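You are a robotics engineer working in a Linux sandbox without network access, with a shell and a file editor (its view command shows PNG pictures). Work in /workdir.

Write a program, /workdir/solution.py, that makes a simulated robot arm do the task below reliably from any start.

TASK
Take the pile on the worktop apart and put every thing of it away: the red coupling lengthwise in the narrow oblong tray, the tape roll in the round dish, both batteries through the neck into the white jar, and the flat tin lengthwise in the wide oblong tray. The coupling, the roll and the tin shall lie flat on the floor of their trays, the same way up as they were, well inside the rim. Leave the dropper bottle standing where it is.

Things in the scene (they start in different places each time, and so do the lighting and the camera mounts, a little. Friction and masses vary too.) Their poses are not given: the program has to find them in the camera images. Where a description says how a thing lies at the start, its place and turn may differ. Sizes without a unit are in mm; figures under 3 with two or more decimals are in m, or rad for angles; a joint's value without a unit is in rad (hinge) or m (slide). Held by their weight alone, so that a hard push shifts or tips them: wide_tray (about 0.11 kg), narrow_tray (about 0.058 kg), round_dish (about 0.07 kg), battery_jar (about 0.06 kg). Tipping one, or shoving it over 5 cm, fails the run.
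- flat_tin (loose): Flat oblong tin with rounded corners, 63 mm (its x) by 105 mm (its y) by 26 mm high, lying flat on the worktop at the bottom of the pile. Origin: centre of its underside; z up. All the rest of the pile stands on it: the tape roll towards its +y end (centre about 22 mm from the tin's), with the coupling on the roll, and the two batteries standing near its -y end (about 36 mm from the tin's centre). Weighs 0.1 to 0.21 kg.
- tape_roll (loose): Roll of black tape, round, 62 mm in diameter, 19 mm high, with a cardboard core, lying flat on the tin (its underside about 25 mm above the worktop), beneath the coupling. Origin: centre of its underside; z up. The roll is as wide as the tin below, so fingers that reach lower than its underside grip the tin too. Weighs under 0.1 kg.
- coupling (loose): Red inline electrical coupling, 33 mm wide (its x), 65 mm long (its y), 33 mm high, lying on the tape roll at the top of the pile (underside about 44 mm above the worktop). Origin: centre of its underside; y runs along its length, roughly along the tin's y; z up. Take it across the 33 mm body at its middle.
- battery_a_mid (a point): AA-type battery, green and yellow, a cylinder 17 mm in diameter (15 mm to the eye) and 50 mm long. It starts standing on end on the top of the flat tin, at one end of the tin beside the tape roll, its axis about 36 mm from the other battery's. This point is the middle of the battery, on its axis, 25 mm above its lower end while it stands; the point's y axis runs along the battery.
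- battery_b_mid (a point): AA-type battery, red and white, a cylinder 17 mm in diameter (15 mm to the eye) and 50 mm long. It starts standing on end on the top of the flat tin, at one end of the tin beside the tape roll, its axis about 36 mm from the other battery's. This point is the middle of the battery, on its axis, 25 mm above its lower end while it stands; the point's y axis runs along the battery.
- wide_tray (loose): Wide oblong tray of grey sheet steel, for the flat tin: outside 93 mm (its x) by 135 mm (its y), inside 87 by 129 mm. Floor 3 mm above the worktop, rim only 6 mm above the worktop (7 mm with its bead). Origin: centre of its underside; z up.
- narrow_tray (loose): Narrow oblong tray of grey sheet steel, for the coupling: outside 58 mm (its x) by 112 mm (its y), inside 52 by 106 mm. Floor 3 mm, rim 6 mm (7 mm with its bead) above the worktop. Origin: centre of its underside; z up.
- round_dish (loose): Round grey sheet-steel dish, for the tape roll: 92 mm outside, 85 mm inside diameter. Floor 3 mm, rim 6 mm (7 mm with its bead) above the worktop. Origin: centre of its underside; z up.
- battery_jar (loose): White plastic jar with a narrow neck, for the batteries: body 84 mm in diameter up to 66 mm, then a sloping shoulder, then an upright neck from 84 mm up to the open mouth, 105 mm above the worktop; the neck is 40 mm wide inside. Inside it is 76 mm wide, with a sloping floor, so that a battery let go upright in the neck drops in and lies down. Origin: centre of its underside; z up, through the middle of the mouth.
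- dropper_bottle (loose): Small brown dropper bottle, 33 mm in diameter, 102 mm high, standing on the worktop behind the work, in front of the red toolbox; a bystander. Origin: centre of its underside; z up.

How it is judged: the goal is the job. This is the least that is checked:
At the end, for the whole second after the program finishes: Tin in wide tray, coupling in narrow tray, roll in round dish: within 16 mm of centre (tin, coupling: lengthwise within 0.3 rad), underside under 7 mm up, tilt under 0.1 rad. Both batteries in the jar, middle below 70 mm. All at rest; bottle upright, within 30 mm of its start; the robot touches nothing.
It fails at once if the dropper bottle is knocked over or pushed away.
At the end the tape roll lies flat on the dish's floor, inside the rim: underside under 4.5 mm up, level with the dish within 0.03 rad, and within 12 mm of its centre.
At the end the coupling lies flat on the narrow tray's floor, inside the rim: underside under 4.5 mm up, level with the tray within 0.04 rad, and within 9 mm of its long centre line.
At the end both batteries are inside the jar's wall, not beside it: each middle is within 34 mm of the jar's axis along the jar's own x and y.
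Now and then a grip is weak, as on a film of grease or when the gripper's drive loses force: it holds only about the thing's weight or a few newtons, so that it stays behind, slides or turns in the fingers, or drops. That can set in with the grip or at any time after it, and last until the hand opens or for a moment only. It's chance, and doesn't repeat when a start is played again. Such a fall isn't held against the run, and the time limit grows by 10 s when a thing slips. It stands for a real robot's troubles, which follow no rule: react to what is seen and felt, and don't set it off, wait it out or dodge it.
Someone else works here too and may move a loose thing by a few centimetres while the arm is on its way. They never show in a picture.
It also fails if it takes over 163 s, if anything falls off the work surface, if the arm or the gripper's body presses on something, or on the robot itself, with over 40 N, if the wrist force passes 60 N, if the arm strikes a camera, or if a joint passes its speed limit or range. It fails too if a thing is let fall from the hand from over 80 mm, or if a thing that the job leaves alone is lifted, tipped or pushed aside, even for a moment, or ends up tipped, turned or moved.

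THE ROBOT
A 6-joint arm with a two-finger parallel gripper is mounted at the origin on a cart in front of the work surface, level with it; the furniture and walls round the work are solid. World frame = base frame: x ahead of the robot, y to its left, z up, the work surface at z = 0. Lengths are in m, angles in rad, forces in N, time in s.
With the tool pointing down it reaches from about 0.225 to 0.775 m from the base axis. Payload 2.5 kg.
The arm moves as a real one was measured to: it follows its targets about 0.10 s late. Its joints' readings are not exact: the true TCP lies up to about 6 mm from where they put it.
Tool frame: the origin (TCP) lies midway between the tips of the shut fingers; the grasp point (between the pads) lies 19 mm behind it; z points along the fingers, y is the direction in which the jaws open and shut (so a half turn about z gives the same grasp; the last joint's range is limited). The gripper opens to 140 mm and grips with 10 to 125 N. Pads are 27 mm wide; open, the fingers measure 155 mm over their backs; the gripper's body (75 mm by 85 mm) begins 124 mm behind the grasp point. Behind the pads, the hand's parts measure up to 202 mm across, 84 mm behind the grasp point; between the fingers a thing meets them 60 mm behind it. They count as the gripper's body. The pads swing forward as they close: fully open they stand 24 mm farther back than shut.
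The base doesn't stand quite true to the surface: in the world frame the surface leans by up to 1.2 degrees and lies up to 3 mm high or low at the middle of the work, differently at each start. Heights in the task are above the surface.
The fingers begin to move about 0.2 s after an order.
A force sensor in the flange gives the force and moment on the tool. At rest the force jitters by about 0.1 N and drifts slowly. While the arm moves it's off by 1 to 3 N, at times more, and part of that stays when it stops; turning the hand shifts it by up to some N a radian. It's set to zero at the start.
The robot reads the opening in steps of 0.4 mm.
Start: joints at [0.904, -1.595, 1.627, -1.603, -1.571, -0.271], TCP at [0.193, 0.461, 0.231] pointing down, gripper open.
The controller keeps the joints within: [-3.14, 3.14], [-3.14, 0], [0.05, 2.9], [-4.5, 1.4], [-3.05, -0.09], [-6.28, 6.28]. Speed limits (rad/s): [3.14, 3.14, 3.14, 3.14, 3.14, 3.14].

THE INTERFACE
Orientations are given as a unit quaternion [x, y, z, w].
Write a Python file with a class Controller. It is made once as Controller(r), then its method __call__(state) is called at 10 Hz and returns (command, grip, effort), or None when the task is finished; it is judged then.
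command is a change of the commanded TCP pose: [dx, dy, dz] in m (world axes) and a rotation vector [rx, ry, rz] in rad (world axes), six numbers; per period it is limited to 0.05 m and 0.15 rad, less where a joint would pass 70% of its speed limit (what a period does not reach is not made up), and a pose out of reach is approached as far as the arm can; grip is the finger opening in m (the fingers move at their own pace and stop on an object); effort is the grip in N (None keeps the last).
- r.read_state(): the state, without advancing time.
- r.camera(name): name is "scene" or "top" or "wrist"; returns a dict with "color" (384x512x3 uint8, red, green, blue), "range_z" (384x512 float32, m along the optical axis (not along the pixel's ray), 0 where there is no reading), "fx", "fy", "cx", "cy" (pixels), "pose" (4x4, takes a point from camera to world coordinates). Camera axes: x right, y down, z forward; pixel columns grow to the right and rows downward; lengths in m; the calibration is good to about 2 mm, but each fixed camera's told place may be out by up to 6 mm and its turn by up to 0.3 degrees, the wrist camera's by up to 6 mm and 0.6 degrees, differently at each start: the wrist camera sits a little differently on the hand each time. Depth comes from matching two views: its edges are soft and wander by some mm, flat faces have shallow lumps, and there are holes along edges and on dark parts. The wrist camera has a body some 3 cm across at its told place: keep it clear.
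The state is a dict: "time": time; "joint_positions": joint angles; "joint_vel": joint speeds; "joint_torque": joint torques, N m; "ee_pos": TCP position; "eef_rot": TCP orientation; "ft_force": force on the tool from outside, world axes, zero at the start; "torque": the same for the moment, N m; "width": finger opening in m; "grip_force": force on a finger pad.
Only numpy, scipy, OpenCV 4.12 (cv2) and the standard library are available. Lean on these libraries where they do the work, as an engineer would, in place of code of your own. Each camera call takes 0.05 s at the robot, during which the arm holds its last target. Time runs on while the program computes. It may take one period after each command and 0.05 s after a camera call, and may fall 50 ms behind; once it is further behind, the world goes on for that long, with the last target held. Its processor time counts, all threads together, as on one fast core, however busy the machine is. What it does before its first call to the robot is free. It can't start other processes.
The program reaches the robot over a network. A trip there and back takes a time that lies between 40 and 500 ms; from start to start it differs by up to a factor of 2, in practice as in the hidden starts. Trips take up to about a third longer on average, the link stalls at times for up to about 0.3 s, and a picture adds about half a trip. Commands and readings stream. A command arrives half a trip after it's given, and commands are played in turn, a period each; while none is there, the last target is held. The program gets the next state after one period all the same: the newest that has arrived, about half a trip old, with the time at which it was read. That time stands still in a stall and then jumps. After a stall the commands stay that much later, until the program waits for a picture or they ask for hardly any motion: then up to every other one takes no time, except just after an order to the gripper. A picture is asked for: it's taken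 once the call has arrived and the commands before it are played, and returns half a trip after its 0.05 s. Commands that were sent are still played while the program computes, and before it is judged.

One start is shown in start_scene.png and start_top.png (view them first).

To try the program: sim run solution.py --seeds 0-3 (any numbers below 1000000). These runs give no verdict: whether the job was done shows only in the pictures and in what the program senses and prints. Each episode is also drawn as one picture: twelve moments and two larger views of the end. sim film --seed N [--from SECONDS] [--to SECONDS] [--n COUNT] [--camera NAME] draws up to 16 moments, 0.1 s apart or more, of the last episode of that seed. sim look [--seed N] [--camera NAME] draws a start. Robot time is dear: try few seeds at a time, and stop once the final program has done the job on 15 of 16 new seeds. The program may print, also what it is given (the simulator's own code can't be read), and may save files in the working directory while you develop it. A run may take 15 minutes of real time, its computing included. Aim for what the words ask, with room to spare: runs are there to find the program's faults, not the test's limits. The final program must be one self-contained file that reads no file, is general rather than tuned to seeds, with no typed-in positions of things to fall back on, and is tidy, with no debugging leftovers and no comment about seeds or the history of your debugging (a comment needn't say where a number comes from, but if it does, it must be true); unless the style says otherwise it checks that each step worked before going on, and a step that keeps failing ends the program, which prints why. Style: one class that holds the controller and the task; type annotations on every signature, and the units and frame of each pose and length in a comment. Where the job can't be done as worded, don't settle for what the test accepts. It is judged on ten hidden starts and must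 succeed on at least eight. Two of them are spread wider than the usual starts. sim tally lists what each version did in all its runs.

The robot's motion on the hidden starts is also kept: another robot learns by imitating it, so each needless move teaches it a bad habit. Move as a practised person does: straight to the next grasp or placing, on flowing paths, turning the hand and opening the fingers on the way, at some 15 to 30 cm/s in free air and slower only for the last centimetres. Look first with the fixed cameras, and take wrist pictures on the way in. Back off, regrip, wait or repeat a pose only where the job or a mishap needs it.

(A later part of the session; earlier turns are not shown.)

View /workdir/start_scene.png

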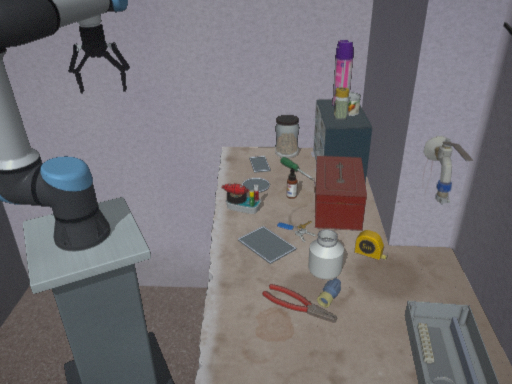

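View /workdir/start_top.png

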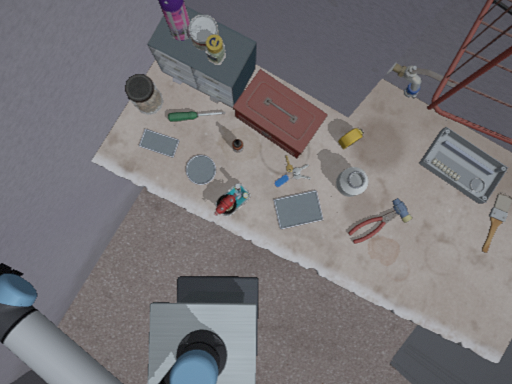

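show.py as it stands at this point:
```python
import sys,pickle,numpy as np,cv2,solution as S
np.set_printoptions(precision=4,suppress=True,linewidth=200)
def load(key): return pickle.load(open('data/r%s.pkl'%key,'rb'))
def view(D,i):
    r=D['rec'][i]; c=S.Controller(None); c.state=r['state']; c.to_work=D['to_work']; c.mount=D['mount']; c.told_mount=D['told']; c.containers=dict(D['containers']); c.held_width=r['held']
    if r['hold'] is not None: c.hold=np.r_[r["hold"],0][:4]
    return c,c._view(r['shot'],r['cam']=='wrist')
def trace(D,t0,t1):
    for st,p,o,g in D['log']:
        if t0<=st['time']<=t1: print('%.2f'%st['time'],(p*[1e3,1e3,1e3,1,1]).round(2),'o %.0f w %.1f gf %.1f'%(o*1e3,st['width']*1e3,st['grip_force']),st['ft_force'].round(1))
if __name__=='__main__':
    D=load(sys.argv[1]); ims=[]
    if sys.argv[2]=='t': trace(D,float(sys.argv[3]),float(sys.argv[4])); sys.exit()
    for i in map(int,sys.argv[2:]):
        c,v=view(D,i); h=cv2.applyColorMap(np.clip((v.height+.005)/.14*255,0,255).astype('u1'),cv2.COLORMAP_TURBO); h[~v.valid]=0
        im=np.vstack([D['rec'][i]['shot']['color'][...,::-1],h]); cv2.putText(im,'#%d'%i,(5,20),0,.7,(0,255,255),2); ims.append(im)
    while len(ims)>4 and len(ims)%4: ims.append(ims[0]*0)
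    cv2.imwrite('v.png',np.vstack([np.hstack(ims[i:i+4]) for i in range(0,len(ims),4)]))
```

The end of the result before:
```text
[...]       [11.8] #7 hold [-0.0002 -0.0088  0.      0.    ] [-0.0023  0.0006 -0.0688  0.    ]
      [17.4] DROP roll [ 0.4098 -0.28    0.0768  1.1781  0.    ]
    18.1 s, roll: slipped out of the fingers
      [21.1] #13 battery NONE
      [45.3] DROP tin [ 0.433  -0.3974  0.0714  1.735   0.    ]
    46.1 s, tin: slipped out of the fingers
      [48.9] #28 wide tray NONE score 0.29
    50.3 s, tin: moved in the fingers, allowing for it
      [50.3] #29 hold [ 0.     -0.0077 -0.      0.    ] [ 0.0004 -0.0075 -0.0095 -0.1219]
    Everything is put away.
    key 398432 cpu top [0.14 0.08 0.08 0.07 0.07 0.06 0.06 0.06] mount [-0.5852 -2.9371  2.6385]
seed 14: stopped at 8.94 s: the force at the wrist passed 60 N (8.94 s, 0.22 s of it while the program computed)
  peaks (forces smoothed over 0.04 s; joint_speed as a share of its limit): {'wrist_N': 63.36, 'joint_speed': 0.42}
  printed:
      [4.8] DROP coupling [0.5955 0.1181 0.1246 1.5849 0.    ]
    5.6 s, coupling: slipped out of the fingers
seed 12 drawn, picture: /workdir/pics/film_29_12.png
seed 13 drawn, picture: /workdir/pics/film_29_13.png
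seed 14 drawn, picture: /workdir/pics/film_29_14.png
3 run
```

View /workdir/pics/film_29_14.png

```bash
cd /workdir; python3 show.py 398432 4 5 7 8 27 29 30 31; cp v.png w.png; python3 show.py 344961 4 5 7 8 26 27 30 31;  python3 show.py 398432 t 8.3 13.3; python3 show.py 398432 t 48.3 52 
```

View /workdir/w.png

View /workdir/v.png

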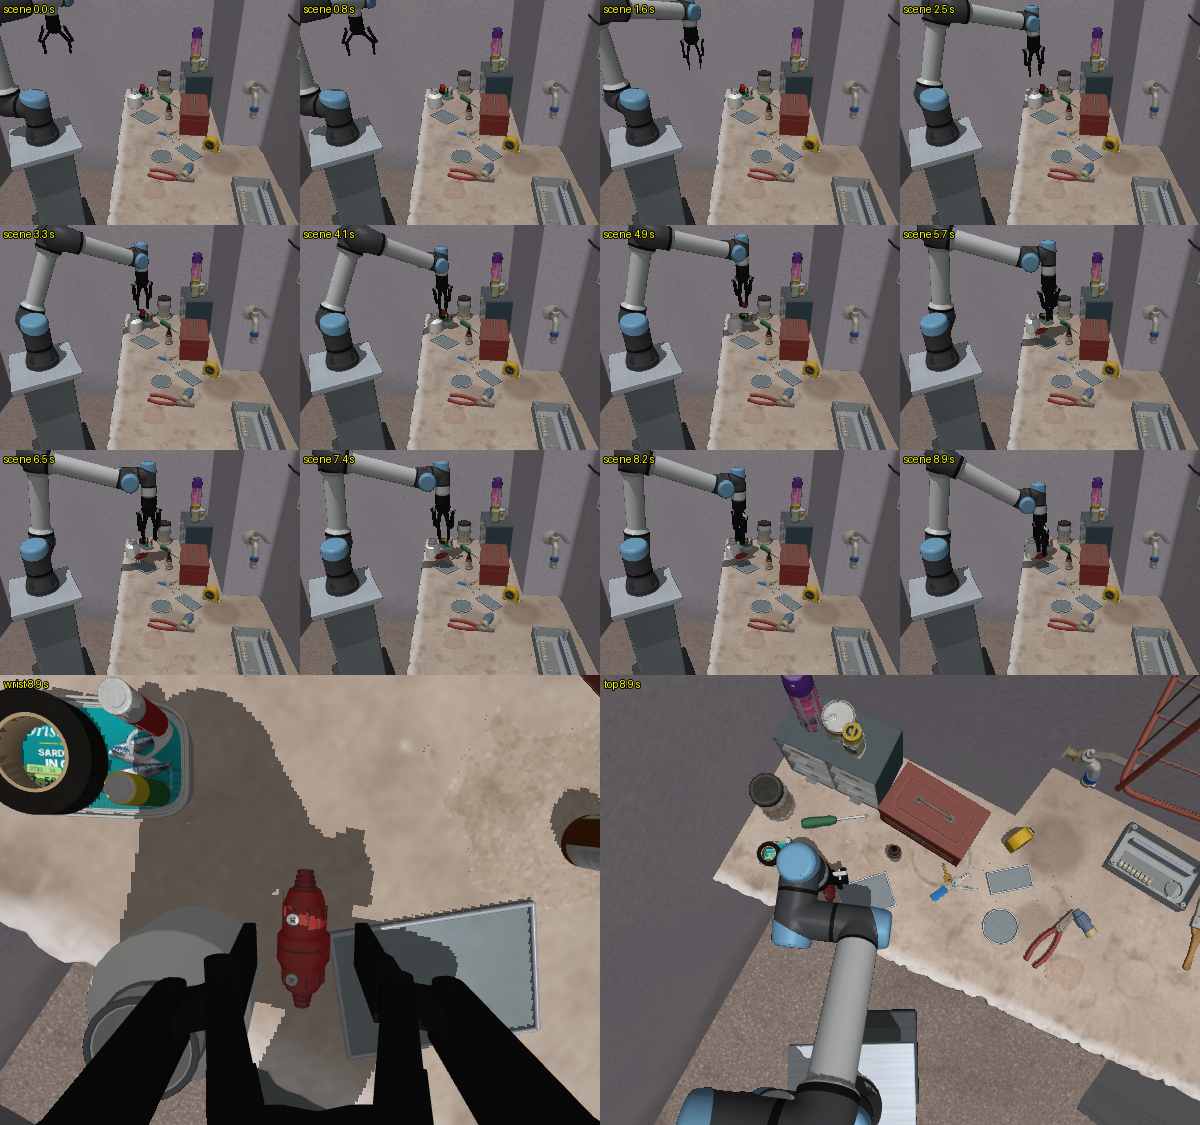

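```text
8.31 [ 477.5  -183.58   59.04    1.76    0.  ] o 57 w 57.1 gf 0.0 [ 0.6 -1.8  0.8]
8.41 [ 476.8  -183.36   56.51    1.76    0.04] o 57 w 57.1 gf 0.0 [ 0.8 -1.9 -0.5]
8.68 [ 475.91 -183.09   49.11    1.76    0.09] o 57 w 57.1 gf 0.0 [ 0.6 -0.6  1.1]
8.78 [ 475.44 -182.94   37.53    1.76    0.11] o 57 w 57.1 gf 0.0 [ 0.6 -0.8  1.7]
8.88 [ 475.31 -182.91   26.97    1.76    0.12] o 57 w 57.1 gf 0.0 [ 0.4 -2.7  1.3]
8.97 [ 475.29 -182.9    19.8     1.76    0.12] o 57 w 57.1 gf 0.0 [-0.4 -2.9  0.2]
9.08 [ 475.29 -182.9    14.97    1.76    0.12] o 57 w 57.1 gf 0.0 [ 0.4 -2.4  0.2]
9.18 [ 475.29 -182.9    11.73    1.76    0.12] o 57 w 57.1 gf 0.0 [ 0.6 -2.1  0. ]
9.28 [ 475.29 -182.9    10.07    1.76    0.12] o 57 w 57.1 gf 0.0 [ 0.6 -2.4 -0.1]
9.38 [ 475.29 -182.9    10.07    1.76    0.12] o 0 w 57.1 gf 0.0 [ 0.5 -2.1 -0.1]
9.47 [ 475.29 -182.9    10.07    1.76    0.12] o 0 w 57.1 gf 0.0 [ 0.8 -2.2  0.2]
9.71 [ 475.29 -182.9    10.07    1.76    0.12] o 0 w 40.8 gf 0.0 [ 0.9 -2.3  0.7]
9.80 [ 475.29 -182.9    13.63    1.76    0.12] o 0 w 31.8 gf 31.4 [ 0.5 -2.4  3. ]
9.91 [ 475.31 -182.77   23.93    1.76    0.12] o 0 w 31.8 gf 31.2 [ 1.2 -2.5 -0.7]
10.00 [ 475.64 -180.73   40.45    1.76    0.12] o 0 w 32.1 gf 21.7 [ 0.6 -2.2 -1.9]
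10.11 [ 476.96 -172.49   52.34    1.74    0.12] o 0 w 32.5 gf 6.7 [ 0.7 -2.9 -1.7]
10.21 [ 479.72 -155.39   59.      1.71    0.11] o 0 w 31.0 gf 37.2 [ 1.4 -2.8 -0.7]
10.30 [ 483.55 -131.57   62.51    1.66    0.1 ] o 0 w 31.0 gf 37.2 [-0.3 -4.4 -0.1]
10.40 [ 487.61 -106.4    64.42    1.61    0.09] o 0 w 31.0 gf 37.2 [ 0.1 -4.1 -0. ]
10.50 [491.67 -81.21  65.88   1.55   0.08] o 0 w 31.0 gf 37.2 [ 0.1 -2.9  1.1]
10.61 [495.72 -56.01  67.32   1.5    0.07] o 0 w 31.0 gf 37.2 [ 0.4 -3.1 -0.3]
10.70 [499.78 -30.81  68.76   1.45   0.06] o 0 w 31.0 gf 37.2 [ 0.5 -1.2  0.1]
10.80 [503.84  -5.61  70.2    1.4    0.05] o 0 w 31.0 gf 37.2 [ 0.2 -1.1 -1.2]
10.88 [507.9   19.58  71.65   1.35   0.03] o 0 w 31.0 gf 37.2 [-0.2 -1.3 -0.5]
11.01 [511.96  44.79  73.02   1.3    0.02] o 0 w 31.0 gf 37.2 [ 0.4  3.4 -1.2]
11.10 [515.92  69.41  73.36   1.25   0.01] o 0 w 31.0 gf 37.2 [-0.1 -2.3 -0.8]
11.21 [519.02  88.65  70.88   1.21   0.01] o 0 w 31.0 gf 37.2 [ 1.1 -0.7 -1.6]
11.31 [520.86 100.08  64.14   1.18   0.  ] o 0 w 31.0 gf 37.2 [ 0.8  0.1 -0.1]
11.41 [521.26 102.54  56.39   1.18  -0.  ] o 0 w 31.0 gf 37.2 [ 1.1 -0.3  0.6]
11.50 [518.51 104.15  53.72   1.18   0.03] o 0 w 31.0 gf 37.2 [ 0.1  1.  -1.2]
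11.91 [515.72 105.79  44.82   1.18   0.06] o 0 w 31.0 gf 37.2 [ 1.2  0.4 -0.2]
12.02 [515.02 106.19  36.04   1.18   0.07] o 0 w 31.0 gf 37.2 [0.4 0.3 0.1]
12.11 [514.89 106.27  29.83   1.18   0.07] o 0 w 31.0 gf 37.2 [ 0.1 -0.4 -0.4]
12.21 [514.87 106.28  25.53   1.18   0.07] o 0 w 31.0 gf 37.2 [-0.1  0.3 -0.7]
12.31 [514.86 106.29  22.55   1.18   0.07] o 0 w 31.0 gf 37.2 [-0.3  0.2 -0.1]
12.42 [514.86 106.29  20.91   1.18   0.07] o 0 w 31.0 gf 37.2 [ 0.1  0.2 -0.3]
12.52 [514.86 106.29  20.91   1.18   0.07] o 45 w 31.0 gf 37.2 [ 0.5 -0.1 -0.8]
12.61 [514.86 106.29  20.91   1.18   0.07] o 45 w 31.0 gf 37.2 [ 0.5 -0.3 -1. ]
12.72 [514.86 106.29  20.91   1.18   0.07] o 45 w 31.0 gf 37.5 [-0.1 -0.4  2.5]
12.82 [514.86 106.28  23.92   1.18   0.07] o 45 w 42.7 gf 0.0 [ 0.3 -0.4  0.4]
13.12 [514.78 105.99  33.42   1.18   0.07] o 45 w 45.0 gf 0.0 [ 0.4 -0.5 -0. ]
13.21 [513.64 102.07  46.99   1.18   0.07] o 45 w 45.0 gf 0.0 [ 0.4 -0.1 -0.7]
48.37 [ 448.66 -425.87   12.09    1.65    0.  ] o 87 w 86.9 gf 0.0 [ 0.2 -1.6 -0.2]
48.46 [ 448.66 -425.87    8.96    1.65    0.  ] o 87 w 86.9 gf 0.0 [ 0.4 -2.   0.4]
48.56 [ 448.66 -425.87    7.33    1.65    0.  ] o 87 w 86.9 gf 0.0 [ 0.7 -1.3  0.3]
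48.66 [ 448.66 -425.87    7.33    1.65    0.  ] o 0 w 86.9 gf 0.0 [ 1.  -1.6  0.5]
48.77 [ 448.66 -425.87    7.33    1.65    0.  ] o 0 w 86.9 gf 0.0 [ 0.8 -1.6  0.1]
48.98 [ 448.66 -425.87    7.33    1.65    0.  ] o 0 w 73.0 gf 0.0 [ 0.5 -1.3  0.2]
49.09 [ 448.66 -425.87   10.9     1.65    0.  ] o 0 w 58.2 gf 34.9 [ 0.7 -1.2  2.9]
49.19 [ 448.69 -425.91   21.22    1.65    0.  ] o 0 w 58.2 gf 35.1 [ 0.9 -1.8 -0.4]
49.28 [ 449.15 -426.57   38.33    1.65    0.  ] o 0 w 58.2 gf 35.3 [ 0.4 -1.5 -2.9]
49.39 [ 451.8  -430.37   52.28    1.63    0.  ] o 0 w 58.2 gf 35.3 [ 1.3 -1.1 -3.2]
49.48 [ 458.72 -440.27   59.28    1.6     0.  ] o 0 w 58.2 gf 35.3 [ 0.9 -0.2 -2.5]
49.59 [ 469.88 -456.27   62.71    1.55    0.  ] o 0 w 58.2 gf 35.3 [-0.7  0.4 -0.8]
49.69 [ 483.51 -475.78   66.16    1.49    0.  ] o 0 w 58.2 gf 35.3 [-0.5  1.3 -1.6]
49.78 [ 494.93 -492.14   69.02    1.43    0.  ] o 0 w 58.2 gf 35.3 [-0.2  0.9 -1.4]
49.89 [ 502.92 -503.58   68.39    1.4     0.  ] o 0 w 58.2 gf 35.3 [ 0.2 -0.6 -1.4]
49.99 [ 506.81 -509.16   60.55    1.38    0.  ] o 0 w 58.2 gf 35.3 [ 1.7 -1.2 -1.8]
50.09 [ 507.4  -510.     52.22    1.37    0.  ] o 0 w 58.2 gf 35.3 [ 1.9 -0.6 -0.3]
50.19 [ 504.68 -508.3    45.99    1.37    0.01] o 0 w 58.2 gf 35.3 [ 0.9 -0.8 -1.4]
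50.32 [ 503.43 -507.52   34.66    1.37    0.01] o 0 w 58.2 gf 35.3 [ 1.  -0.5 -2.2]
50.58 [ 503.19 -507.37   25.94    1.37    0.01] o 0 w 58.2 gf 35.3 [ 0.8 -0.4 -0.1]
50.67 [ 503.14 -507.34   19.9     1.37    0.01] o 0 w 58.2 gf 35.3 [ 0.2 -0.3 -0.4]
50.77 [ 503.13 -507.34   15.71    1.37    0.01] o 0 w 58.2 gf 35.3 [ 0.2  0.  -1.7]
50.87 [ 503.13 -507.34   12.81    1.37    0.01] o 0 w 58.2 gf 35.3 [ 0.3 -0.2 -1.9]
50.98 [ 503.13 -507.34   11.25    1.37    0.01] o 0 w 58.2 gf 35.3 [ 0.5 -0.4 -2.1]
51.07 [ 503.13 -507.34   11.25    1.37    0.01] o 75 w 58.2 gf 35.3 [ 0.5  0.  -1.3]
51.17 [ 503.13 -507.34   11.25    1.37    0.01] o 75 w 58.2 gf 35.3 [ 0.1 -0.5 -1.7]
51.27 [ 503.13 -507.34   11.25    1.37    0.01] o 75 w 58.2 gf 35.3 [ 0.1 -0.6 -1.7]
51.37 [ 503.13 -507.34   11.25    1.37    0.01] o 75 w 58.2 gf 35.3 [-0.  -0.3 -1.2]
51.48 [ 503.13 -507.34   14.01    1.37    0.01] o 75 w 73.3 gf 0.0 [ 0.3 -0.2  0.2]
51.78 [ 503.13 -507.34   22.58    1.37    0.01] o 75 w 74.8 gf 0.0 [ 0.3 -0.4 -0.3]
51.88 [ 503.13 -507.34   36.86    1.37    0.01] o 75 w 74.8 gf 0.0 [-0.  -0.6 -1.1]
51.98 [ 503.13 -507.34   55.43    1.37    0.01] o 75 w 74.8 gf 0.0 [ 0.6 -0.6 -1.5]
```

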